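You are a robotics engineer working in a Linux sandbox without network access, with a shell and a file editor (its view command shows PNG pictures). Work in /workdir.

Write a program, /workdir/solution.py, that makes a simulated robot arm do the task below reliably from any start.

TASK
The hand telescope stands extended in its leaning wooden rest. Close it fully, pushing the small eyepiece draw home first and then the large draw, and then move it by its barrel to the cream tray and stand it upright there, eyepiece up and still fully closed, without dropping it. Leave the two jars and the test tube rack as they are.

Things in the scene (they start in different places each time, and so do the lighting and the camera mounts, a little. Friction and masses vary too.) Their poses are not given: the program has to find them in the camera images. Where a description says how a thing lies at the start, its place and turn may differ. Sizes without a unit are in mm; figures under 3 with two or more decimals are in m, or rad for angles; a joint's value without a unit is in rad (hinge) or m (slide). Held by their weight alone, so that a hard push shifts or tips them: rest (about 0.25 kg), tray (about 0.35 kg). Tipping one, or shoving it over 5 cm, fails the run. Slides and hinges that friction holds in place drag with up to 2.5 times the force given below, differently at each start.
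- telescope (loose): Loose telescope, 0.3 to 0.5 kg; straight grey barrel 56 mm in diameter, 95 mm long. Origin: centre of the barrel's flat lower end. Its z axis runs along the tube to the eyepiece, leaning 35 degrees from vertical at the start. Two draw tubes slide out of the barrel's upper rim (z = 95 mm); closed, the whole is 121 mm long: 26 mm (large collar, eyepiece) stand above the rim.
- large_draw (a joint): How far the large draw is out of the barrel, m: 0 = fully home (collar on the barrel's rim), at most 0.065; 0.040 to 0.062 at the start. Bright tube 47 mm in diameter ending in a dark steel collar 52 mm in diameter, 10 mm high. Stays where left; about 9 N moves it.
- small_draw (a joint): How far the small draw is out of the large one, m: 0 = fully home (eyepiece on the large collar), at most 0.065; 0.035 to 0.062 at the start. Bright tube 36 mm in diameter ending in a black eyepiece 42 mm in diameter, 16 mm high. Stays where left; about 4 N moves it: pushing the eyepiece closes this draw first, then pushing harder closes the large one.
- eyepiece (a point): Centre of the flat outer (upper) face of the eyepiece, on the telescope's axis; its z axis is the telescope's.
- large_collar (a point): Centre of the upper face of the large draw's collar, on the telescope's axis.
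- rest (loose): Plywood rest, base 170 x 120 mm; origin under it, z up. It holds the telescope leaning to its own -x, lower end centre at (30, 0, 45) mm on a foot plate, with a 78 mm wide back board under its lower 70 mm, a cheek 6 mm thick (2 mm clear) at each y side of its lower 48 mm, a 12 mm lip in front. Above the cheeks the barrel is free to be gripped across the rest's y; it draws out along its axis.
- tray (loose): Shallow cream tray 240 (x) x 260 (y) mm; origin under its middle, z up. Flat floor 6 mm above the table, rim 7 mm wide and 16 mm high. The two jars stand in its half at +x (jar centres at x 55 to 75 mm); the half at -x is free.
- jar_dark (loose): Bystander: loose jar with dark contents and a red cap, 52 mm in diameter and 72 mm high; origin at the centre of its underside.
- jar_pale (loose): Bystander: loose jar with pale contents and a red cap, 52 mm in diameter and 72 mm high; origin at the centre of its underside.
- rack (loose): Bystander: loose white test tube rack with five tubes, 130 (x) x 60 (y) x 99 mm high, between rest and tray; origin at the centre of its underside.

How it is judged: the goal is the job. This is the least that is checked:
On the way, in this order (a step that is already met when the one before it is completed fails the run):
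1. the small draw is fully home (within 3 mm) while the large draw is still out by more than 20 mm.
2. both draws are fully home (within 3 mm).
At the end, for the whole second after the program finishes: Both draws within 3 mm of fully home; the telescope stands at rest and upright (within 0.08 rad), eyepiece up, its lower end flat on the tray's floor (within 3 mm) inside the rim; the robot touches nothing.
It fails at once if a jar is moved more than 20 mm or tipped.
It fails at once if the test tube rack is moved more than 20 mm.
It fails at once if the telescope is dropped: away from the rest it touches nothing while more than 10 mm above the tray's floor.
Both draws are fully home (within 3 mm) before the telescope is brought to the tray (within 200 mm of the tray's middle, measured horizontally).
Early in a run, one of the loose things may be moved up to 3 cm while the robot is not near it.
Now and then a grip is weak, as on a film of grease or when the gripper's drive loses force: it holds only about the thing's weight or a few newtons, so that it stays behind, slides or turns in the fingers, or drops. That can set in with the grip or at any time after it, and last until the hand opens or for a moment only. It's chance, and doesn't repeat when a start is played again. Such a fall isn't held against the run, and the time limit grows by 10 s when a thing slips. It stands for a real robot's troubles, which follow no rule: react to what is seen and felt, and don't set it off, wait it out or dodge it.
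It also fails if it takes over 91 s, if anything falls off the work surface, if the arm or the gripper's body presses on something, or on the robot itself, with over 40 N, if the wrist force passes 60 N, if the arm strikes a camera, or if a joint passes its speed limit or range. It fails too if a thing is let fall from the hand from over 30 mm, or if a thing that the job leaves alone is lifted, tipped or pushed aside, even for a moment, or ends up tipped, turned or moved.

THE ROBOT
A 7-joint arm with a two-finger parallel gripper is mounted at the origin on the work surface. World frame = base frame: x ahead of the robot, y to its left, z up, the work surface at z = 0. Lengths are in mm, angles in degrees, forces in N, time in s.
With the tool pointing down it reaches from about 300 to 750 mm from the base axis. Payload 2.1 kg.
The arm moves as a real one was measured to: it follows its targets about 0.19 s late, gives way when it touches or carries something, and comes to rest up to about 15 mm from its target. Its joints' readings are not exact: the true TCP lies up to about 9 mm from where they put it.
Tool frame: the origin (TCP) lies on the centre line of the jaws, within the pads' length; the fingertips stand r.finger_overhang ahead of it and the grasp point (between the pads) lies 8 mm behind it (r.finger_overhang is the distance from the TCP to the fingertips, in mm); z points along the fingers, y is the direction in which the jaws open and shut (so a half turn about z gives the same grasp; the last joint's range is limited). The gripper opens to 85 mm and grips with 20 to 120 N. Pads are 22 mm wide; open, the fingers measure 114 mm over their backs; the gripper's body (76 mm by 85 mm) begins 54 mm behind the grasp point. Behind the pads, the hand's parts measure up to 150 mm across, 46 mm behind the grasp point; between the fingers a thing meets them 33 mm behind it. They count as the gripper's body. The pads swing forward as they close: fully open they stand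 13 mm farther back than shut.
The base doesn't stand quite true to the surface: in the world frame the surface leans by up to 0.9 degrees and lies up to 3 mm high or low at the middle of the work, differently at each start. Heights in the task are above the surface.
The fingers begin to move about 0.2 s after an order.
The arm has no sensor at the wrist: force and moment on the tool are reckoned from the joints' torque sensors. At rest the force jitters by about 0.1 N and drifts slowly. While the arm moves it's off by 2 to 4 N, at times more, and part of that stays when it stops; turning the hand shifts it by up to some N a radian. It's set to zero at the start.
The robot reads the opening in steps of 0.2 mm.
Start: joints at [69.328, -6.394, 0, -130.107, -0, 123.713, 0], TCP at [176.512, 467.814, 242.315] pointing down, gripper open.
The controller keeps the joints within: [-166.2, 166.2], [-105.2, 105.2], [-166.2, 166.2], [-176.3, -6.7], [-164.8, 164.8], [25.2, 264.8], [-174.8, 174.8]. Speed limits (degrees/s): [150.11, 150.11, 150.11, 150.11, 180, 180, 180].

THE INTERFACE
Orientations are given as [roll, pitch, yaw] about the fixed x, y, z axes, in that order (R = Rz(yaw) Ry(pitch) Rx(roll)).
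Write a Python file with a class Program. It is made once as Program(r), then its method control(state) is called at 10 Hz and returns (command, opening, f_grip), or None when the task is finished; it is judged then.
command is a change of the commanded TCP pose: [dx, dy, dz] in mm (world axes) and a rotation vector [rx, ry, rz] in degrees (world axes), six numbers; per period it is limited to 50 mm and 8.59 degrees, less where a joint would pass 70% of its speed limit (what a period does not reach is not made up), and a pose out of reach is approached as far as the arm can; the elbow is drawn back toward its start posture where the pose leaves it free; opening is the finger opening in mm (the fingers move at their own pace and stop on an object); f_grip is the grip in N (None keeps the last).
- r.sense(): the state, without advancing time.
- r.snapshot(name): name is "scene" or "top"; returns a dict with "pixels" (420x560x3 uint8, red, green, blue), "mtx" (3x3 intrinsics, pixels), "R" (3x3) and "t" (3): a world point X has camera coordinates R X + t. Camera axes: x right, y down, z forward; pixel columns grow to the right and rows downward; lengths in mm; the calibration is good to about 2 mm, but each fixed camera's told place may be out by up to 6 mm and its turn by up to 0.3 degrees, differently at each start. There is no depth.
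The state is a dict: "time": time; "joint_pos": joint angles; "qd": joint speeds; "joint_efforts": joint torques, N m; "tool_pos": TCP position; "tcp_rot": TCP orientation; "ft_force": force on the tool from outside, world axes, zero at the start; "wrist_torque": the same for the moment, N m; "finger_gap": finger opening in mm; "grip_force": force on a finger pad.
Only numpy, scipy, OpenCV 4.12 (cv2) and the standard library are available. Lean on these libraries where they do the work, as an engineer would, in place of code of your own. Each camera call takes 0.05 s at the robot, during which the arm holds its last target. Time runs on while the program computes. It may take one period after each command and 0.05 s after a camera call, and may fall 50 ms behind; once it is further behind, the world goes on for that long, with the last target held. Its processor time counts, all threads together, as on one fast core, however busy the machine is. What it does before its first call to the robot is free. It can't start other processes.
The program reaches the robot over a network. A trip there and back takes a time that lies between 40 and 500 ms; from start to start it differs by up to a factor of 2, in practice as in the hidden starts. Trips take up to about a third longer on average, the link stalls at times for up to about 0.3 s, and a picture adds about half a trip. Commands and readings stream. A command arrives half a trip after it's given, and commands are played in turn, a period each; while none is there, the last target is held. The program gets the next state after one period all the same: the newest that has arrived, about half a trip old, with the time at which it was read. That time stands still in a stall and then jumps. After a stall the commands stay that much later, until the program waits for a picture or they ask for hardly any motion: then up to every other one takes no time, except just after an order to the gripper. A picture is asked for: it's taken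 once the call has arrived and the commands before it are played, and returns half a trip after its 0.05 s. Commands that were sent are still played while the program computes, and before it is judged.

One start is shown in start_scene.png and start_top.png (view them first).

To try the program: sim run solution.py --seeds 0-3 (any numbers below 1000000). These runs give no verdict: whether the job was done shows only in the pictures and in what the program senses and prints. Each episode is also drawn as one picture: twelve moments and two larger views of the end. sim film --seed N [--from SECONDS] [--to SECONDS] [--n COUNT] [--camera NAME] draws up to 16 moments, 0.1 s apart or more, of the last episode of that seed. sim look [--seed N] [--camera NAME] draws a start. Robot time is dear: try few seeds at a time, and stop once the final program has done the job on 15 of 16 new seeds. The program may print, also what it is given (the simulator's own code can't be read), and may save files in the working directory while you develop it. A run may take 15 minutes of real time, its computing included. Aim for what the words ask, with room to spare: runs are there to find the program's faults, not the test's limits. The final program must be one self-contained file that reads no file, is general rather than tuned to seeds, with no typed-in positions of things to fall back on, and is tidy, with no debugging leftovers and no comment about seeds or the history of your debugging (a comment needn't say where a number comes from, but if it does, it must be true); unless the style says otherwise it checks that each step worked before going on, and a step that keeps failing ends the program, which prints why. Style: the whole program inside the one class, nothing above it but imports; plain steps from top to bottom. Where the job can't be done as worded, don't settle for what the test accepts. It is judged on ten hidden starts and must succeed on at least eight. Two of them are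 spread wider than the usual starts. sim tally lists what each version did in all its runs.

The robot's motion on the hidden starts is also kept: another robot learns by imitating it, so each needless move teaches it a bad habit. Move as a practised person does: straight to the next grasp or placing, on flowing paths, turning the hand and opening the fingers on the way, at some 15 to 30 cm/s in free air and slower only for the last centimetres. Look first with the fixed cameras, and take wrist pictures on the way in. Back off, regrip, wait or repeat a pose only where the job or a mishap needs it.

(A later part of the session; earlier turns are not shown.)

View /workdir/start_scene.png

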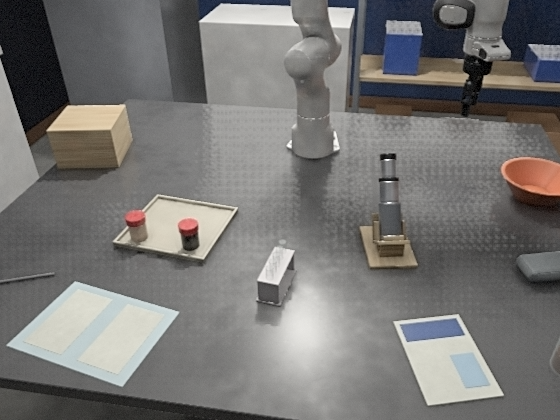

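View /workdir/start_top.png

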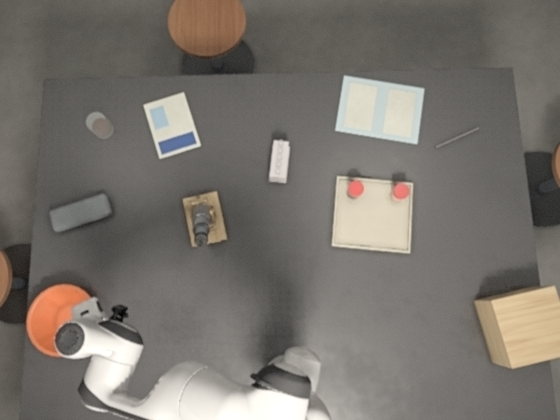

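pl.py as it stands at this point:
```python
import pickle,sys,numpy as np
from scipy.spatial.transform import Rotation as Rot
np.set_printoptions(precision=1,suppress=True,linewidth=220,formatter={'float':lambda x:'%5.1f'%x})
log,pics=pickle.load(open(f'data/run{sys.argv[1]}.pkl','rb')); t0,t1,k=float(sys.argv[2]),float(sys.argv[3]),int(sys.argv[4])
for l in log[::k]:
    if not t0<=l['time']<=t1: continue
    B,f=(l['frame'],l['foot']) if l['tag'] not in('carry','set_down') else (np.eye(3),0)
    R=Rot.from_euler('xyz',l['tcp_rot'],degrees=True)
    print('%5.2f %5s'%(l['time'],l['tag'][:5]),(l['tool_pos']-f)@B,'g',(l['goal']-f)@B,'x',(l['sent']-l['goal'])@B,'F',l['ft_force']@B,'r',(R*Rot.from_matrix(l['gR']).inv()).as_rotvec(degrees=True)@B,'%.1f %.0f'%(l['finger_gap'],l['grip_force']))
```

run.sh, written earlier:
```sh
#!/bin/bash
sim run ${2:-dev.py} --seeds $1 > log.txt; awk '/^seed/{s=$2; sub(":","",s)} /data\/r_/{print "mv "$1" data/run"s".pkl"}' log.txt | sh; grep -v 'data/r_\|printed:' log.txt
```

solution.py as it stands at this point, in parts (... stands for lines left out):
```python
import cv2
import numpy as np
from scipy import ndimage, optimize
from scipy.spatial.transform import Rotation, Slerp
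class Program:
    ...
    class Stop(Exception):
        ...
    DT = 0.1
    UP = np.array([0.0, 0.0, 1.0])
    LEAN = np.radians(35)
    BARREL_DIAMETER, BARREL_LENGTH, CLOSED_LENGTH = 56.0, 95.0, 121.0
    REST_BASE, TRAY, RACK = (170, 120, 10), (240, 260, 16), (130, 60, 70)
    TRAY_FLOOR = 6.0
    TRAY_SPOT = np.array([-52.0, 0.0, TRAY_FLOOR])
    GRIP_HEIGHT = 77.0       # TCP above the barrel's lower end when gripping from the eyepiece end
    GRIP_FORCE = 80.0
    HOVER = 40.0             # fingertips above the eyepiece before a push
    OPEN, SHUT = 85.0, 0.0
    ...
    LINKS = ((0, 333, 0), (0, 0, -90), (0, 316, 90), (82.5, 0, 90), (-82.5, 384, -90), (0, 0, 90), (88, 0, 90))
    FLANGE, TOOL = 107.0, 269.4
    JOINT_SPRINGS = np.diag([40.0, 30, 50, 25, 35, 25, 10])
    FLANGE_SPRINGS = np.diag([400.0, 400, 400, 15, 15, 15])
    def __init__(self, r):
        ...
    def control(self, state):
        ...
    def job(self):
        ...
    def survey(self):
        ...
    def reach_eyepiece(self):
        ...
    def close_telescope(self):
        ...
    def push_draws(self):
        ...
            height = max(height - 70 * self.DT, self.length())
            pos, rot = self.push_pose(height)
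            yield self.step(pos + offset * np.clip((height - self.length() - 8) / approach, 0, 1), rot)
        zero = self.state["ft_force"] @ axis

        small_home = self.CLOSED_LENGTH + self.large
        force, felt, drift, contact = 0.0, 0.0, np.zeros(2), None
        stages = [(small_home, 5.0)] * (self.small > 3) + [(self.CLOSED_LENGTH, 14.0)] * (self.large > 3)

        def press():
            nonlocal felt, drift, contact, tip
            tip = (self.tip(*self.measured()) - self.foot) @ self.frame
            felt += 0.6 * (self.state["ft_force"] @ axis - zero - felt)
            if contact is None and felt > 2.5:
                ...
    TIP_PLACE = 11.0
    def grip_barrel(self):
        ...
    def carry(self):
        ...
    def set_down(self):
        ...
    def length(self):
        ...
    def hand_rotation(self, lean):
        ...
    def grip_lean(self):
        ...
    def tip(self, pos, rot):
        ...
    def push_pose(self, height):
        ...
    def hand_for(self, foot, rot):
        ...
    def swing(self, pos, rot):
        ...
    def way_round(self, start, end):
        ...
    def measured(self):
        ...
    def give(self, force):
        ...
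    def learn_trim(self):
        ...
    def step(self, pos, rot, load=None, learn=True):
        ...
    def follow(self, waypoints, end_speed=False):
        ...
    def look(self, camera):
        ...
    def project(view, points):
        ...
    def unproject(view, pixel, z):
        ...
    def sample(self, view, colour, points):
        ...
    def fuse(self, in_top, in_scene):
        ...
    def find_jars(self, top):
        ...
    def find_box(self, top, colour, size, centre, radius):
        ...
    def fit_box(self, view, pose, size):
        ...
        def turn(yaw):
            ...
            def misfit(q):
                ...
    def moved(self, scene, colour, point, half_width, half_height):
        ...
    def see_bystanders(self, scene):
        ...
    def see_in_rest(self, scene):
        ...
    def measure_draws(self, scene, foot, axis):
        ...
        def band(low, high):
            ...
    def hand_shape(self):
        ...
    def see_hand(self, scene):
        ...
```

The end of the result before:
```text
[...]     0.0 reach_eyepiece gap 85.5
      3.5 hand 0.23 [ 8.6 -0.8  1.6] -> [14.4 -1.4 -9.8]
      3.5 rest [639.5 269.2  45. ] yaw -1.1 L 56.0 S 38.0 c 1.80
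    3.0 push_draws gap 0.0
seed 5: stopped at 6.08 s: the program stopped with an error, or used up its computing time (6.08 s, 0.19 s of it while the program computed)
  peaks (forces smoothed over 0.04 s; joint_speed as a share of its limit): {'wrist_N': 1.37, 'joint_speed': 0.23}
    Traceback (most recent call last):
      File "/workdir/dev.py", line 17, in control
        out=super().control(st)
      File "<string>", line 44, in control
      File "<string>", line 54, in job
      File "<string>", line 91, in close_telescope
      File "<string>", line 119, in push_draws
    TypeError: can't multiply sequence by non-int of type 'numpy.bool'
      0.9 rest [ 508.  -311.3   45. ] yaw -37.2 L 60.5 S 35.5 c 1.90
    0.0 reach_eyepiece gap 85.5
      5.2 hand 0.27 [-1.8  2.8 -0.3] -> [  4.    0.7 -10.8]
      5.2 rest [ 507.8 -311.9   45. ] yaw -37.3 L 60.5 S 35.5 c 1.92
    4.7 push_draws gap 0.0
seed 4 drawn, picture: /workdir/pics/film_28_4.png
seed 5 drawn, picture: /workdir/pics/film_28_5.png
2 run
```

```bash
cd /workdir; sed -i 's/\* (self.small > 3)/* int(self.small > 3)/; s/\* (self.large > 3)/* int(self.large > 3)/' solution.py; ./run.sh 5-6; python3 pl.py 5 4 30 1
```

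```text
seed 5: ran (21.62 s, 0.18 s of it while the program computed)
  peaks (forces smoothed over 0.04 s; joint_speed as a share of its limit): {'wrist_N': 39.58, 'joint_speed': 0.7}
      0.9 rest [ 508.  -311.3   45. ] yaw -37.2 L 60.5 S 35.5 c 1.90
    0.0 reach_eyepiece gap 85.5
      5.2 hand 0.27 [-1.8  2.8 -0.3] -> [  4.    0.7 -10.8]
      5.2 rest [ 507.8 -311.8   45. ] yaw -37.2 L 60.5 S 35.5 c 1.92
    4.7 push_draws gap 0.0
      11.2 hand 0.29 [  4.    0.7 -10.8] -> [-2.4  1.9 -1.1]
      11.2 rest [ 513.4 -315.8   45. ] yaw -37.4 L 1.0 S 0.0 c 1.50
    10.8 grip_barrel gap 32.1
    14.4 carry gap 53.6
    17.6 set_down gap 53.6
    19.7  gap 85.1
seed 6: ran (20.53 s, 0.25 s of it while the program computed)
  peaks (forces smoothed over 0.04 s; joint_speed as a share of its limit): {'wrist_N': 19.9, 'joint_speed': 0.49}
      0.5 rest [707.3 126.4  45. ] yaw -19.0 L 45.5 S 48.5 c 1.70
    0.0 reach_eyepiece gap 85.5
      3.8 hand 0.34 [-0.2 -0.8 -0.1] -> [ 2.5 -0.3 -4.8]
      3.8 rest [707.6 126.6  45. ] yaw -19.2 L 46.0 S 48.0 c 1.75
    3.3 push_draws gap 0.0
      9.4 hand 0.33 [ 2.5 -0.3 -4.8] -> [-3.8 -1.3  3.8]
      9.4 rest [711.1 125.4  45. ] yaw -19.5 L 1.0 S 0.0 c 1.29
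    9.0 grip_barrel gap 39.5
    12.5 carry gap 53.6
    15.9 set_down gap 53.4
    18.6  gap 85.1
seed 5 drawn, picture: /workdir/pics/film_30_5.png
seed 6 drawn, picture: /workdir/pics/film_30_6.png
2 run
 4.06 reach [-21.2 170.8 316.0] g [ 13.7  18.7 290.1] x [  0.2  -3.3   2.9] F [  1.3   0.5  -0.6] r [  9.6   4.3  21.5] 0.0 0
 4.18 reach [-10.7 142.4 309.1] g [ 11.8   5.3 284.2] x [  0.1  -3.3   2.9] F [  1.2   1.1  -1.1] r [  8.6   3.9  19.0] 0.0 0
 4.28 reach [ -2.8 117.3 303.6] g [  7.8   0.6 277.4] x [  0.1  -3.3   3.0] F [  1.8   0.2  -1.5] r [  7.1   3.4  15.6] 0.0 0
 4.38 reach [  3.7  92.7 299.2] g [  4.5   0.0 272.5] x [  0.1  -3.3   3.0] F [  3.0   0.4  -1.5] r [  5.7   2.9  12.4] 0.0 0
 4.48 reach [  9.8  63.0 294.9] g [  3.1   0.0 270.6] x [  0.0  -3.3   3.1] F [  1.9   1.5  -1.0] r [  4.0   2.4   8.5] 0.0 0
 4.58 reach [ 13.3  39.0 292.1] g [  2.9   0.0 270.3] x [ -0.0  -3.3   3.1] F [  3.1   0.0  -0.2] r [  2.6   1.8   5.1] 0.0 0
 4.67 push_ [ 15.6  15.8 301.2] g [  3.9  -1.1 275.3] x [  1.1  -2.8   3.6] F [  2.6  -0.3  -0.6] r [  1.4   1.0   2.2] 0.0 0
 5.27 push_ [  0.9  -4.9 285.6] g [  3.6  -0.9 268.3] x [  1.9  -2.1   3.2] F [  2.8   0.8   0.1] r [  0.3   0.3  -0.4] 0.0 0
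 5.36 push_ [  1.1  -5.0 285.7] g [  3.3  -0.7 261.2] x [  2.6  -1.3   2.7] F [  2.9   0.7  -0.4] r [  0.3   0.8  -0.4] 0.0 0
 5.47 push_ [  1.2  -5.1 285.7] g [  3.0  -0.5 254.1] x [  3.1  -0.8   2.3] F [  2.8   0.6  -0.8] r [  0.3   1.4  -0.4] 0.0 0
 5.57 push_ [  1.5  -5.0 285.4] g [  2.7  -0.3 247.0] x [  3.4  -0.5   2.2] F [  2.8   0.4  -0.8] r [  0.3   2.0  -0.4] 0.0 0
 5.66 push_ [  2.3  -4.6 283.3] g [  2.4  -0.1 239.9] x [  3.1  -0.4   2.4] F [  2.0  -0.6  -0.7] r [  0.3   2.4  -0.4] 0.0 0
 5.74 push_ [  3.3  -3.9 279.4] g [  2.2   0.0 232.9] x [  2.5  -0.3   2.3] F [  2.6   0.3  -0.1] r [  0.3   2.7  -0.4] 0.0 0
 5.83 push_ [  4.0  -3.0 273.5] g [  2.1   0.0 229.8] x [  2.2  -0.4   2.4] F [  2.1  -0.9   0.3] r [  0.2   2.6  -0.3] 0.0 0
 5.96 push_ [  4.2  -1.8 263.8] g [  2.1   0.0 229.8] x [ -0.8  -0.8   0.2] F [  2.2   1.0   0.1] r [  0.2   2.0  -0.2] 0.0 0
 6.06 push_ [  3.8  -1.0 255.8] g [  2.1   0.0 229.8] x [ -3.8  -1.2  -2.1] F [  3.3   0.8  -1.8] r [  0.1   1.5  -0.0] 0.0 0
 6.16 push_ [  3.1  -0.7 248.2] g [  2.1   0.0 229.8] x [ -6.9  -1.5  -4.2] F [  1.9  -0.3  -0.8] r [  0.1   1.1   0.1] 0.0 0
 6.26 push_ [  2.4  -0.6 241.4] g [  2.1   0.0 226.2] x [ -6.9  -1.5  -4.2] F [  1.2   0.3  -1.2] r [  0.1   1.0   0.2] 0.0 0
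 6.37 push_ [  2.2  -0.6 236.2] g [  2.0   0.0 222.7] x [ -6.9  -1.5  -4.2] F [  2.0   0.2   6.6] r [  0.0   1.0   0.2] -0.0 4
 6.47 push_ [  2.8  -0.4 235.4] g [  1.7  -0.1 219.1] x [ -6.9  -1.5  -4.2] F [  1.4   0.8   6.7] r [ -0.0   1.2   0.1] -0.0 3
 6.56 push_ [  2.6  -0.3 235.4] g [  1.6  -0.1 215.6] x [ -6.9  -1.5  -4.2] F [  2.6   0.6   7.0] r [ -0.1   1.5  -0.1] -0.0 4
 6.64 push_ [  2.5  -0.3 235.3] g [  1.6  -0.1 212.0] x [ -6.9  -1.5  -4.2] F [  3.1   0.3   7.1] r [ -0.2   1.8  -0.2] -0.0 4
 6.75 push_ [  2.5  -0.2 234.3] g [  1.5  -0.1 206.5] x [ -7.9  -1.6  -4.9] F [  3.8   0.2   7.4] r [ -0.2   2.1  -0.3] -0.0 4
 6.86 push_ [  2.3  -0.2 231.8] g [  1.4  -0.1 200.9] x [ -8.8  -1.7  -5.5] F [  2.7  -0.1   7.3] r [ -0.2   2.3  -0.3] -0.0 4
 6.96 push_ [  2.2  -0.2 228.5] g [  1.3  -0.2 195.3] x [ -9.5  -1.8  -6.0] F [  2.8   1.0   7.7] r [ -0.2   2.4  -0.3] -0.0 4
 7.04 push_ [  2.1  -0.1 225.4] g [  1.3  -0.2 193.6] x [-10.1  -1.8  -6.4] F [  2.7  -0.3   7.2] r [ -0.2   2.3  -0.2] -0.0 4
 7.17 push_ [  1.9  -0.1 220.7] g [  1.3  -0.2 193.6] x [-14.6  -2.3  -9.6] F [  2.9  -0.7   7.5] r [ -0.1   1.9  -0.2] -0.0 4
 7.26 push_ [  1.7  -0.0 216.7] g [  1.4  -0.3 193.6] x [-19.2  -2.8 -12.8] F [  3.4  -1.0   7.8] r [ -0.1   1.6  -0.2] -0.0 4
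 7.37 push_ [  1.5  -0.0 211.0] g [  1.5  -0.3 193.6] x [-23.8  -3.2 -15.9] F [  3.1   0.1   7.7] r [  0.0   1.2  -0.2] -0.0 4
 7.44 push_ [  1.3  -0.0 206.7] g [  1.5  -0.3 190.0] x [-23.9  -3.2 -15.9] F [  3.5  -0.1   8.1] r [  0.1   1.2  -0.1] -0.0 4
 7.57 push_ [  0.7  -0.0 200.5] g [  1.6  -0.3 186.5] x [-23.9  -3.1 -15.9] F [  5.4   0.2   9.2] r [  0.2   1.1  -0.2] -0.0 5
 7.66 push_ [  0.5  -0.1 198.1] g [  1.7  -0.3 182.9] x [-23.9  -3.0 -15.9] F [  6.3   0.3  10.2] r [  0.3   1.2  -0.1] -0.0 6
 7.77 push_ [ -0.0  -0.2 196.8] g [  1.9  -0.3 179.4] x [-23.9  -3.0 -15.8] F [  7.3   0.1  10.8] r [  0.2   1.5  -0.1] -0.0 6
 7.86 push_ [ -1.1  -0.5 195.7] g [  2.3  -0.2 175.8] x [-23.9  -2.9 -15.7] F [  7.2  -0.2   9.9] r [  0.2   2.0  -0.0] -0.0 6
 7.97 push_ [ -1.3  -0.5 193.7] g [  2.5  -0.1 170.2] x [-21.7  -2.6 -14.2] F [  7.3   0.7  11.0] r [  0.2   2.3  -0.1] -0.0 6
 8.07 push_ [ -1.4  -0.5 191.1] g [  2.6  -0.1 164.7] x [-20.5  -2.5 -13.3] F [  8.1   0.6  11.5] r [  0.2   2.5  -0.1] -0.0 6
 8.16 push_ [ -1.5  -0.5 188.1] g [  2.6  -0.1 159.1] x [-19.9  -2.3 -12.9] F [  7.8   1.1  12.1] r [  0.2   2.7  -0.1] -0.0 6
 8.27 push_ [ -1.6  -0.4 184.4] g [  2.6  -0.1 153.5] x [-19.9  -2.2 -12.9] F [  7.1   0.7  11.3] r [  0.1   2.8  -0.0] -0.0 6
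 8.37 push_ [ -1.6  -0.3 180.8] g [  2.5  -0.1 147.9] x [-19.8  -2.1 -12.7] F [  7.9   0.9  10.9] r [  0.0   3.0   0.0] -0.0 6
 8.46 push_ [ -1.7  -0.1 177.3] g [  2.5  -0.2 142.3] x [-19.5  -1.9 -12.5] F [  5.8   1.6  11.1] r [ -0.1   3.1   0.2] -0.0 6
 8.54 push_ [ -1.8   0.0 173.8] g [  2.4  -0.3 136.7] x [-19.3  -1.7 -12.2] F [  6.0   1.5  11.9] r [ -0.3   3.1   0.3] -0.0 6
 8.65 push_ [ -2.2   0.2 168.9] g [  2.4  -0.4 132.3] x [-19.4  -1.5 -12.2] F [  6.8   1.6  11.3] r [ -0.6   2.9   0.5] -0.0 6
 8.76 push_ [ -2.7   0.4 163.7] g [  2.6  -0.5 132.3] x [-22.2  -1.4 -13.8] F [  5.7   1.1  11.9] r [ -0.8   2.3   0.7] -0.0 6
 8.82 push_ [ -3.1   0.5 160.3] g [  2.8  -0.6 132.3] x [-25.0  -1.5 -15.6] F [  6.1   1.4  12.2] r [ -0.9   1.9   0.8] 0.0 6
 8.97 push_ [ -3.9   0.3 153.2] g [  3.0  -0.6 132.3] x [-27.4  -1.9 -17.5] F [  5.9   1.0  11.1] r [ -0.8   1.3   0.7] 0.0 6
 9.07 push_ [ -4.2   0.8 147.9] g [  3.3  -0.7 132.3] x [-27.9  -2.2 -18.3] F [  5.9   1.1  11.5] r [ -0.7   0.8   0.5] 0.0 6
 9.14 push_ [ -4.4   0.9 144.0] g [  3.5  -0.8 132.3] x [-27.6  -2.4 -18.5] F [  5.5   1.2  12.0] r [ -0.5   0.6   0.3] 0.0 6
 9.26 push_ [ -2.9   0.7 139.8] g [  3.2  -0.8 132.3] x [-27.4  -2.5 -18.7] F [  6.0   0.8  20.0] r [ -0.2   0.4   0.0] 0.0 10
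 9.37 push_ [ -1.8   0.2 138.8] g [  2.7  -0.7 132.3] x [-27.4  -2.5 -18.8] F [  6.6   0.8  20.2] r [ -0.1   0.3  -0.1] 0.0 10
 9.47 push_ [ -1.8   0.1 138.8] g [  2.4  -0.6 132.3] x [-27.4  -2.5 -18.8] F [  6.6   1.0  19.8] r [ -0.1   0.3  -0.2] 0.0 10
 9.57 push_ [ -1.8   0.1 138.8] g [  2.2  -0.5 132.3] x [-27.4  -2.6 -18.9] F [  6.6   0.8  19.7] r [ -0.1   0.3  -0.2] 0.0 10
 9.66 push_ [ -1.9   0.1 138.8] g [  2.1  -0.4 136.0] x [-20.0  -2.0 -13.6] F [  6.6   1.0  20.0] r [ -0.1  -0.1  -0.2] 0.0 10
 9.77 push_ [ -1.9   0.0 138.7] g [  2.2  -0.4 139.6] x [-12.6  -1.5  -8.3] F [  6.7   1.0  20.1] r [ -0.1  -0.4  -0.2] 0.0 10
 9.87 push_ [ -2.0   0.0 138.7] g [  2.2  -0.4 143.3] x [ -5.2  -1.0  -3.0] F [  6.6   1.1  20.2] r [ -0.1  -0.8  -0.2] 0.0 10
 9.96 push_ [ -2.0   0.0 138.7] g [  2.3  -0.4 146.9] x [  2.2  -0.4   2.4] F [  6.6   1.1  19.9] r [ -0.1  -1.2  -0.2] 0.0 10
10.07 push_ [ -2.0   0.0 138.7] g [ -2.4  -0.0 146.4] x [  2.2  -0.4   2.4] F [  6.3   1.0  19.0] r [ -0.1   1.8  -0.2] 0.0 9
10.15 push_ [ -0.9   0.3 138.7] g [ -2.4  -0.0 146.4] x [  2.2  -0.4   2.4] F [  3.5   0.8  10.5] r [ -0.1   1.8  -0.4] 0.0 6
10.27 push_ [  0.8   0.5 138.1] g [ -2.4  -0.0 146.4] x [  2.2  -0.4   2.4] F [  1.7   0.4   8.0] r [ -0.1   2.1  -0.7] -0.0 4
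10.35 push_ [  1.8   0.7 137.9] g [ -2.4  -0.0 146.4] x [  2.2  -0.4   2.4] F [  0.8   0.4   3.8] r [ -0.0   2.5  -0.8] -0.0 2
10.46 push_ [  2.5   1.0 138.6] g [ -2.4  -0.0 146.4] x [  2.2  -0.4   2.4] F [  1.5   0.3  -0.6] r [  0.0   3.1  -0.8] 0.0 0
10.56 push_ [  1.5   2.1 140.7] g [ -2.4  -0.0 146.4] x [  1.5  -1.2   3.2] F [  0.9   0.0  -1.0] r [  0.0   2.9  -0.4] 1.4 0
10.62 push_ [  0.5   2.6 141.9] g [ -2.4  -0.0 146.4] x [  1.3  -1.9   3.4] F [  1.3  -0.1  -0.9] r [  0.0   2.7  -0.3] 9.5 0
10.77 grip_ [ -6.2   5.7 135.9] g [ -8.6   2.4 138.8] x [  1.7  -2.3   4.1] F [  2.1  -0.3  -0.7] r [ -0.0   2.5  -0.3] 32.1 0
11.31 grip_ [ -5.8   4.7 136.1] g [ -8.0   2.3 137.4] x [  1.0  -2.4   4.4] F [  1.9   0.4  -1.3] r [ -0.1   2.5  -0.4] 85.1 0
11.40 grip_ [ -5.7   4.7 136.2] g [ -6.6   1.9 134.2] x [  0.4  -2.5   4.7] F [  1.8   0.5  -1.5] r [ -0.1   2.5  -0.4] 85.1 0
11.51 grip_ [ -5.7   4.8 136.2] g [ -4.6   1.3 129.4] x [  0.0  -2.5   4.8] F [  1.8   0.4  -1.4] r [ -0.0   2.5  -0.4] 85.1 0
11.61 grip_ [ -5.7   4.7 136.2] g [ -2.4   0.7 123.9] x [ -0.2  -2.6   4.9] F [  1.8   0.7  -1.3] r [ -0.0   2.5  -0.3] 85.1 0
11.71 grip_ [ -5.8   4.5 136.3] g [ -0.9   0.2 117.9] x [ -0.4  -2.5   5.0] F [  2.7   0.4  -1.0] r [ -0.0   2.5  -0.2] 85.1 0
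11.81 grip_ [ -8.9   4.5 137.0] g [ -0.2   0.0 111.3] x [  0.2  -2.7   5.0] F [  0.8  -0.5  -1.1] r [ -0.1   2.3   0.2] 85.1 0
11.92 grip_ [-11.1   4.0 138.3] g [ -0.0   0.0 104.4] x [  1.3  -3.0   4.7] F [  0.9   0.3  -1.2] r [ -0.1   1.6   0.4] 85.1 0
12.00 grip_ [-10.1   2.9 139.1] g [  0.0  -0.0  97.5] x [  1.8  -3.0   4.3] F [  1.5   0.9  -0.1] r [ -0.2   1.0   0.4] 85.1 0
12.12 grip_ [ -7.0   1.3 137.9] g [  0.0  -0.0  90.5] x [  1.3  -2.6   3.9] F [  1.5   0.1  -1.4] r [ -0.2   0.2   0.3] 85.1 0
12.21 grip_ [ -4.9   0.7 134.6] g [  0.0  -0.0  84.2] x [  0.7  -2.3   3.6] F [  1.1   1.3   0.3] r [ -0.1  -0.1   0.2] 85.1 0
12.32 grip_ [ -3.2   0.1 128.7] g [  0.0  -0.0  79.6] x [  0.3  -2.0   3.5] F [ -0.3  -0.7   0.2] r [  0.1  -0.2   0.0] 85.1 0
12.40 grip_ [ -2.1  -0.5 123.1] g [  0.0  -0.0  77.5] x [  0.2  -1.9   3.5] F [  1.6   0.2  -0.6] r [  0.2  -0.1  -0.1] 85.1 0
12.48 grip_ [ -1.6  -0.6 116.9] g [  0.0  -0.0  77.0] x [  0.4  -1.9   3.4] F [  0.7   0.6   0.3] r [  0.4   0.2  -0.2] 85.1 0
12.62 grip_ [ -1.6   0.7 106.4] g [ -0.0  -0.0  77.0] x [  1.1  -2.4   3.4] F [  2.3  -0.7   0.4] r [  0.5   0.5  -0.1] 85.1 0
12.72 grip_ [ -2.3   2.4  98.7] g [ -0.0  -0.0  77.0] x [  2.0  -3.3   3.5] F [  1.3   0.2   0.1] r [  0.5   0.7  -0.0] 85.1 0
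12.79 grip_ [ -2.9   3.4  93.5] g [ -0.0  -0.0  77.0] x [  2.7  -4.1   3.4] F [  1.3   0.3   1.3] r [  0.5   0.8   0.0] 85.1 0
12.90 grip_ [ -3.5   4.3  87.8] g [ -0.0  -0.0  77.0] x [  3.2  -4.9   3.4] F [  1.3   0.5  -0.8] r [  0.5   0.9   0.1] 85.1 0
12.99 grip_ [ -3.5   4.5  84.9] g [ -0.0  -0.0  77.0] x [  3.5  -5.5   3.2] F [  1.4   0.4  -0.5] r [  0.5   0.8   0.1] 85.1 0
13.12 grip_ [ -2.6   4.3  83.4] g [ -0.0  -0.0  77.0] x [  3.3  -5.7   2.2] F [  0.6  -0.3  -1.1] r [  0.5   0.7   0.1] 85.1 0
13.22 grip_ [ -1.4   3.8  83.5] g [ -0.0  -0.0  77.0] x [  2.8  -5.7   0.8] F [  1.2   0.0  -1.1] r [  0.5   0.5   0.1] 85.1 0
13.32 grip_ [ -0.2   2.9  83.7] g [ -0.0  -0.0  77.0] x [  2.6  -5.9  -0.4] F [  1.4   0.5  -1.5] r [  0.4   0.3  -0.0] 85.1 0
13.41 grip_ [  0.7   2.1  83.9] g [ -0.0  -0.0  77.0] x [  2.4  -5.9  -1.3] F [  0.6  -0.1  -1.4] r [  0.4   0.2  -0.1] 85.1 0
13.50 grip_ [  1.4   1.4  84.1] g [ -0.0  -0.0  77.0] x [  2.2  -6.0  -2.0] F [  0.4  -0.0  -1.5] r [  0.4   0.1  -0.3] 85.1 0
13.62 grip_ [  2.0   0.7  84.0] g [ -0.0  -0.0  77.0] x [  1.9  -6.0  -2.5] F [  0.8   0.2  -1.2] r [  0.3   0.1  -0.4] 85.1 0
13.72 grip_ [  1.9   0.4  83.3] g [ -0.0  -0.0  77.0] x [  1.8  -6.0  -2.7] F [  0.5  -0.1  -1.2] r [  0.2   0.0  -0.5] 85.1 0
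13.82 grip_ [  1.3   0.4  82.2] g [ -0.0  -0.0  77.0] x [  1.9  -6.0  -2.7] F [  1.0   0.8  -1.4] r [  0.1   0.0  -0.5] 85.1 0
13.91 grip_ [  0.6   0.4  81.1] g [ -0.0  -0.0  77.0] x [  2.1  -6.0  -2.8] F [  1.7   0.3  -0.6] r [  0.1   0.0  -0.4] 85.1 0
14.00 grip_ [  0.1   0.4  80.2] g [ -0.0  -0.0  77.0] x [  2.2  -6.1  -2.8] F [  2.2   0.3   0.5] r [  0.0   0.0  -0.4] 85.1 0
14.07 grip_ [ -0.1   0.5  79.6] g [ -0.0  -0.0  77.0] x [  2.4  -6.2  -2.9] F [  2.0  -0.3  -0.0] r [  0.0   0.0  -0.4] 85.1 0
14.18 grip_ [ -0.3   0.6  79.0] g [ -0.0  -0.0  77.0] x [  2.4  -6.2  -2.9] F [  1.6   0.1   0.1] r [ -0.0   0.0  -0.5] 73.9 0
14.31 grip_ [ -0.2   0.7  78.7] g [ -0.0  -0.0  77.0] x [  2.4  -6.2  -2.9] F [  0.8  -4.0   7.5] r [  0.0   0.0  -0.6] 56.1 3
14.40 carry [475.7 -286.6 109.0] g [475.7 -287.0 107.2] x [ -0.9  -7.1  -1.6] F [ -3.0   1.3   5.4] r [  0.2  -0.3  -0.5] 53.6 85
14.51 carry [475.7 -286.6 109.1] g [474.9 -286.4 108.6] x [ -0.9  -7.2  -2.1] F [ -1.7   0.7   1.1] r [  0.3  -0.3  -0.5] 53.6 85
14.62 carry [475.7 -286.6 109.1] g [473.1 -284.9 112.0] x [ -0.9  -7.2  -2.4] F [ -1.6   0.8   0.8] r [  0.3  -0.4  -0.5] 53.6 85
14.70 carry [475.7 -286.7 109.1] g [470.4 -282.9 117.3] x [ -0.8  -7.2  -2.6] F [ -1.8   0.5   0.8] r [  0.4  -0.4  -0.4] 53.6 85
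14.80 carry [475.7 -286.7 109.1] g [468.5 -281.5 125.0] x [ -0.8  -7.3  -2.8] F [ -1.9   0.5   1.2] r [  0.4  -0.4  -0.3] 53.6 85
14.91 carry [475.8 -286.7 109.1] g [468.6 -281.5 136.0] x [ -0.8  -7.3  -2.9] F [ -1.9   0.6   1.4] r [ -0.8  -1.8  -0.3] 53.6 85
15.01 carry [475.9 -286.7 109.0] g [470.5 -282.9 150.0] x [ -0.9  -7.3  -2.9] F [ -1.9   0.2   0.5] r [ -2.7  -4.2  -0.1] 53.6 85
15.12 carry [475.8 -286.6 109.0] g [473.2 -285.0 165.3] x [ -1.0  -7.3  -3.0] F [  0.4  -1.1  -2.8] r [ -4.6  -6.5   0.1] 53.6 84
15.20 carry [475.8 -286.4 109.0] g [475.4 -285.2 179.8] x [ -1.1  -7.3  -3.0] F [  0.0  -1.1  -2.8] r [ -6.4  -8.8   0.2] 53.6 84
15.26 carry [475.9 -286.3 109.1] g [475.7 -279.2 190.6] x [ -1.3  -7.3  -2.9] F [  0.2  -1.0  -3.6] r [ -8.2 -11.1   0.2] 53.6 84
15.42 carry [477.2 -285.1 111.6] g [473.2 -264.6 196.4] x [ -2.3  -7.2  -2.6] F [  1.4  -1.2  -5.3] r [ -8.8 -11.7  -0.1] 53.6 84
15.50 carry [478.6 -284.3 115.3] g [469.0 -243.4 198.4] x [ -3.8  -6.9  -2.2] F [  0.3  -2.0  -4.8] r [ -9.4 -12.3  -0.3] 53.6 84
15.61 carry [480.4 -284.2 121.2] g [464.4 -220.2 199.0] x [ -5.5  -6.4  -1.6] F [  0.5  -1.0  -6.1] r [ -9.8 -12.7  -0.5] 53.6 84
15.72 carry [483.9 -283.4 129.0] g [460.3 -196.8 198.4] x [ -7.6  -6.2  -0.4] F [  0.1  -1.6  -6.0] r [-10.2 -13.5  -0.6] 53.6 85
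15.78 carry [487.7 -281.4 134.8] g [456.6 -173.4 196.3] x [ -9.9  -6.8   2.3] F [  1.0  -1.1  -5.0] r [-10.7 -14.9  -0.5] 53.6 84
15.91 carry [493.7 -274.9 145.6] g [453.3 -150.1 192.9] x [-12.2  -8.9   5.2] F [  0.5  -3.6  -4.2] r [-10.8 -16.1  -0.4] 53.6 84
16.02 carry [493.4 -262.4 151.4] g [450.5 -126.9 188.8] x [-13.1 -11.7   7.8] F [  1.7  -4.1  -3.9] r [-10.9 -16.8  -0.3] 53.6 84
16.12 carry [487.9 -243.6 152.6] g [448.2 -103.5 184.6] x [-13.5 -12.1  10.0] F [  3.5  -4.9  -3.8] r [-11.3 -17.0  -0.1] 53.6 85
16.17 carry [485.0 -232.1 153.1] g [446.2 -80.2 180.2] x [-13.8 -12.3  11.6] F [  2.8  -4.2  -4.1] r [-12.0 -17.9   0.0] 53.6 85
16.31 carry [475.1 -194.8 153.7] g [444.6 -56.9 175.8] x [-14.2 -12.5  13.2] F [  2.8  -2.9  -3.4] r [-12.1 -17.0   0.4] 53.6 85
16.41 carry [466.9 -169.4 154.0] g [442.9 -33.5 171.4] x [-14.4 -12.6  14.8] F [  1.7  -2.0  -3.6] r [-12.2 -16.0   0.5] 53.6 85
16.49 carry [460.5 -150.6 154.4] g [441.1 -10.2 167.1] x [-14.6 -12.7  16.4] F [  2.2  -2.3  -4.2] r [-11.7 -14.5   0.6] 53.6 85
16.61 carry [453.5 -126.9 154.5] g [439.3  13.2 162.8] x [-14.6 -12.8  17.8] F [  3.3  -2.9  -3.0] r [-10.7 -12.2   1.1] 53.6 85
16.71 carry [448.8 -107.3 153.7] g [437.7  36.6 158.5] x [-14.6 -12.8  18.9] F [  2.8  -4.1  -2.2] r [ -9.8 -10.5   1.3] 53.6 85
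16.81 carry [444.8 -86.9 152.0] g [436.6  60.0 154.3] x [-14.4 -12.8  20.0] F [  1.2  -4.3  -1.2] r [ -8.7  -8.9   1.3] 53.6 85
16.92 carry [441.5 -63.8 149.7] g [435.8  83.4 150.0] x [-14.2 -12.8  21.0] F [  3.0  -6.4  -1.2] r [ -7.6  -7.3   1.3] 53.6 85
16.99 carry [440.1 -48.6 148.8] g [435.5 106.7 145.7] x [-14.0 -12.7  21.9] F [  3.2  -4.3  -2.2] r [ -7.1  -6.6   1.3] 53.6 85
17.11 carry [438.2 -23.8 147.1] g [435.5 128.0 141.0] x [-13.9 -12.6  22.7] F [  2.9  -4.5  -1.4] r [ -6.6  -6.0   1.2] 53.6 85
17.22 carry [436.0  -0.1 145.2] g [435.7 143.0 135.1] x [-13.7 -12.5  23.4] F [  2.8  -4.9  -2.4] r [ -6.4  -5.7   1.1] 53.6 85
17.31 carry [433.3  20.8 142.8] g [435.8 150.0 127.5] x [-13.5 -12.5  24.1] F [  2.0  -4.8  -2.1] r [ -6.2  -5.4   1.0] 53.6 85
17.41 carry [431.0  45.0 139.8] g [435.8 151.5 119.0] x [-13.2 -12.4  24.7] F [  2.7  -5.1  -1.6] r [ -5.8  -5.3   0.8] 53.6 85
17.49 carry [429.7  65.4 137.6] g [435.8 151.6 111.5] x [-12.9 -12.4  25.0] F [  2.2  -4.4  -1.9] r [ -5.4  -5.2   0.6] 53.6 85
17.61 set_d [428.6  92.4 134.6] g [435.8 151.6 108.0] x [-12.5 -12.2  25.0] F [  0.5  -5.5   4.3] r [ -5.1  -5.0   0.5] 53.6 85
17.72 set_d [430.9 111.4 134.5] g [435.8 151.6 104.5] x [-12.1 -12.0  25.0] F [  2.0  -6.1   5.7] r [ -5.1  -5.2   0.5] 53.6 85
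17.81 set_d [433.4 121.9 134.4] g [435.8 151.6 101.0] x [-12.0 -11.8  25.0] F [ -0.6  -6.9  10.4] r [ -5.2  -5.4   0.4] 53.6 86
17.91 set_d [436.1 126.7 134.1] g [435.8 151.6  97.5] x [-12.7 -11.3  25.0] F [ -3.2  -8.0  19.4] r [ -5.4  -5.6   0.4] 53.6 87
18.01 set_d [437.4 127.2 134.0] g [435.8 151.6  94.0] x [-13.5  -6.9  24.9] F [ -6.6  -6.9  24.3] r [ -5.7  -5.6   0.4] 53.6 87
18.12 set_d [438.1 127.5 133.9] g [435.8 151.6  90.5] x [-14.2  -1.8  22.7] F [ -8.2  -7.8  26.6] r [ -5.8  -5.5   0.4] 53.6 88
18.21 set_d [438.5 127.6 133.8] g [435.8 151.6 129.8] x [-14.2  -1.8  22.7] F [ -9.4  -7.7  28.7] r [ -5.6  -5.4   0.3] 53.6 88
18.30 set_d [439.3 127.8 133.6] g [435.8 151.6 129.8] x [-14.2  -1.8  22.7] F [ -9.5  -6.6  30.7] r [ -5.5  -5.2   0.2] 53.6 88
18.41 set_d [440.3 128.0 133.4] g [435.8 151.6 129.8] x [-14.2  -1.8  22.7] F [-10.2  -6.9  33.7] r [ -5.2  -4.9   0.0] 53.6 88
18.52 set_d [441.2 128.4 133.2] g [435.8 151.6 129.8] x [-14.2  -1.8  22.7] F [-10.1  -8.7  36.2] r [ -4.7  -4.4  -0.1] 53.6 88
18.59 set_d [442.1 128.9 133.1] g [435.8 151.6 129.8] x [-14.2  -1.8  22.7] F [ -9.2  -9.2  36.6] r [ -4.4  -4.2  -0.1] 53.6 88
18.69 set_d [442.0 130.3 133.6] g [435.8 151.6 130.4] x [-16.0   4.4  21.6] F [  2.4  -8.1   8.5] r [ -3.5  -3.5  -0.5] 53.6 85
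18.81 set_d [439.7 136.9 131.1] g [435.8 151.6 134.1] x [-16.6   6.8  21.5] F [  3.1  -3.6   0.9] r [ -1.7  -2.3  -0.9] 66.7 0
18.90 set_d [435.7 143.8 125.6] g [435.8 151.6 142.9] x [-16.0   6.6  21.9] F [  3.5  -2.4   1.1] r [ -1.0  -1.4  -0.8] 79.1 0
19.02 set_d [432.5 148.7 120.8] g [435.8 151.6 156.1] x [-14.4   4.9  24.8] F [  2.5  -2.2   0.1] r [ -0.6  -0.6  -0.6] 85.1 0
19.11 set_d [432.1 149.8 119.4] g [435.8 151.6 170.9] x [-13.8   5.3  25.0] F [  2.8  -2.8   0.2] r [ -0.5  -0.4  -0.6] 85.1 0
19.19 set_d [431.8 151.2 119.2] g [435.8 151.6 185.9] x [-13.3   5.2  25.0] F [  2.1  -2.2   0.7] r [ -0.2  -0.3  -0.8] 85.1 0
19.31 set_d [431.5 154.9 119.8] g [435.8 151.6 200.3] x [-12.8   3.9  25.0] F [  3.3  -3.2   0.2] r [  0.4  -0.2  -0.7] 85.1 0
19.42 set_d [432.4 157.9 122.1] g [435.8 151.6 211.6] x [-12.8   2.2  25.0] F [  3.4  -3.6  -0.8] r [  0.7  -0.2  -0.5] 85.1 0
19.49 set_d [433.3 158.1 126.1] g [435.8 151.6 217.8] x [-13.0   1.3  25.0] F [  2.7  -2.2  -1.3] r [  0.7   0.1  -0.5] 85.1 0
19.61 set_d [436.8 158.0 139.5] g [435.8 151.6 219.6] x [-13.7   1.1  25.0] F [  3.6  -2.5  -1.0] r [  0.8   0.2  -0.5] 85.1 0
19.72       [-216.3 331.5 289.3] g [-179.7 324.1 340.4] x [  4.8  -7.5  27.1] F [  3.2   0.5  -2.8] r [  0.2   0.6  -0.7] 85.1 0
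```

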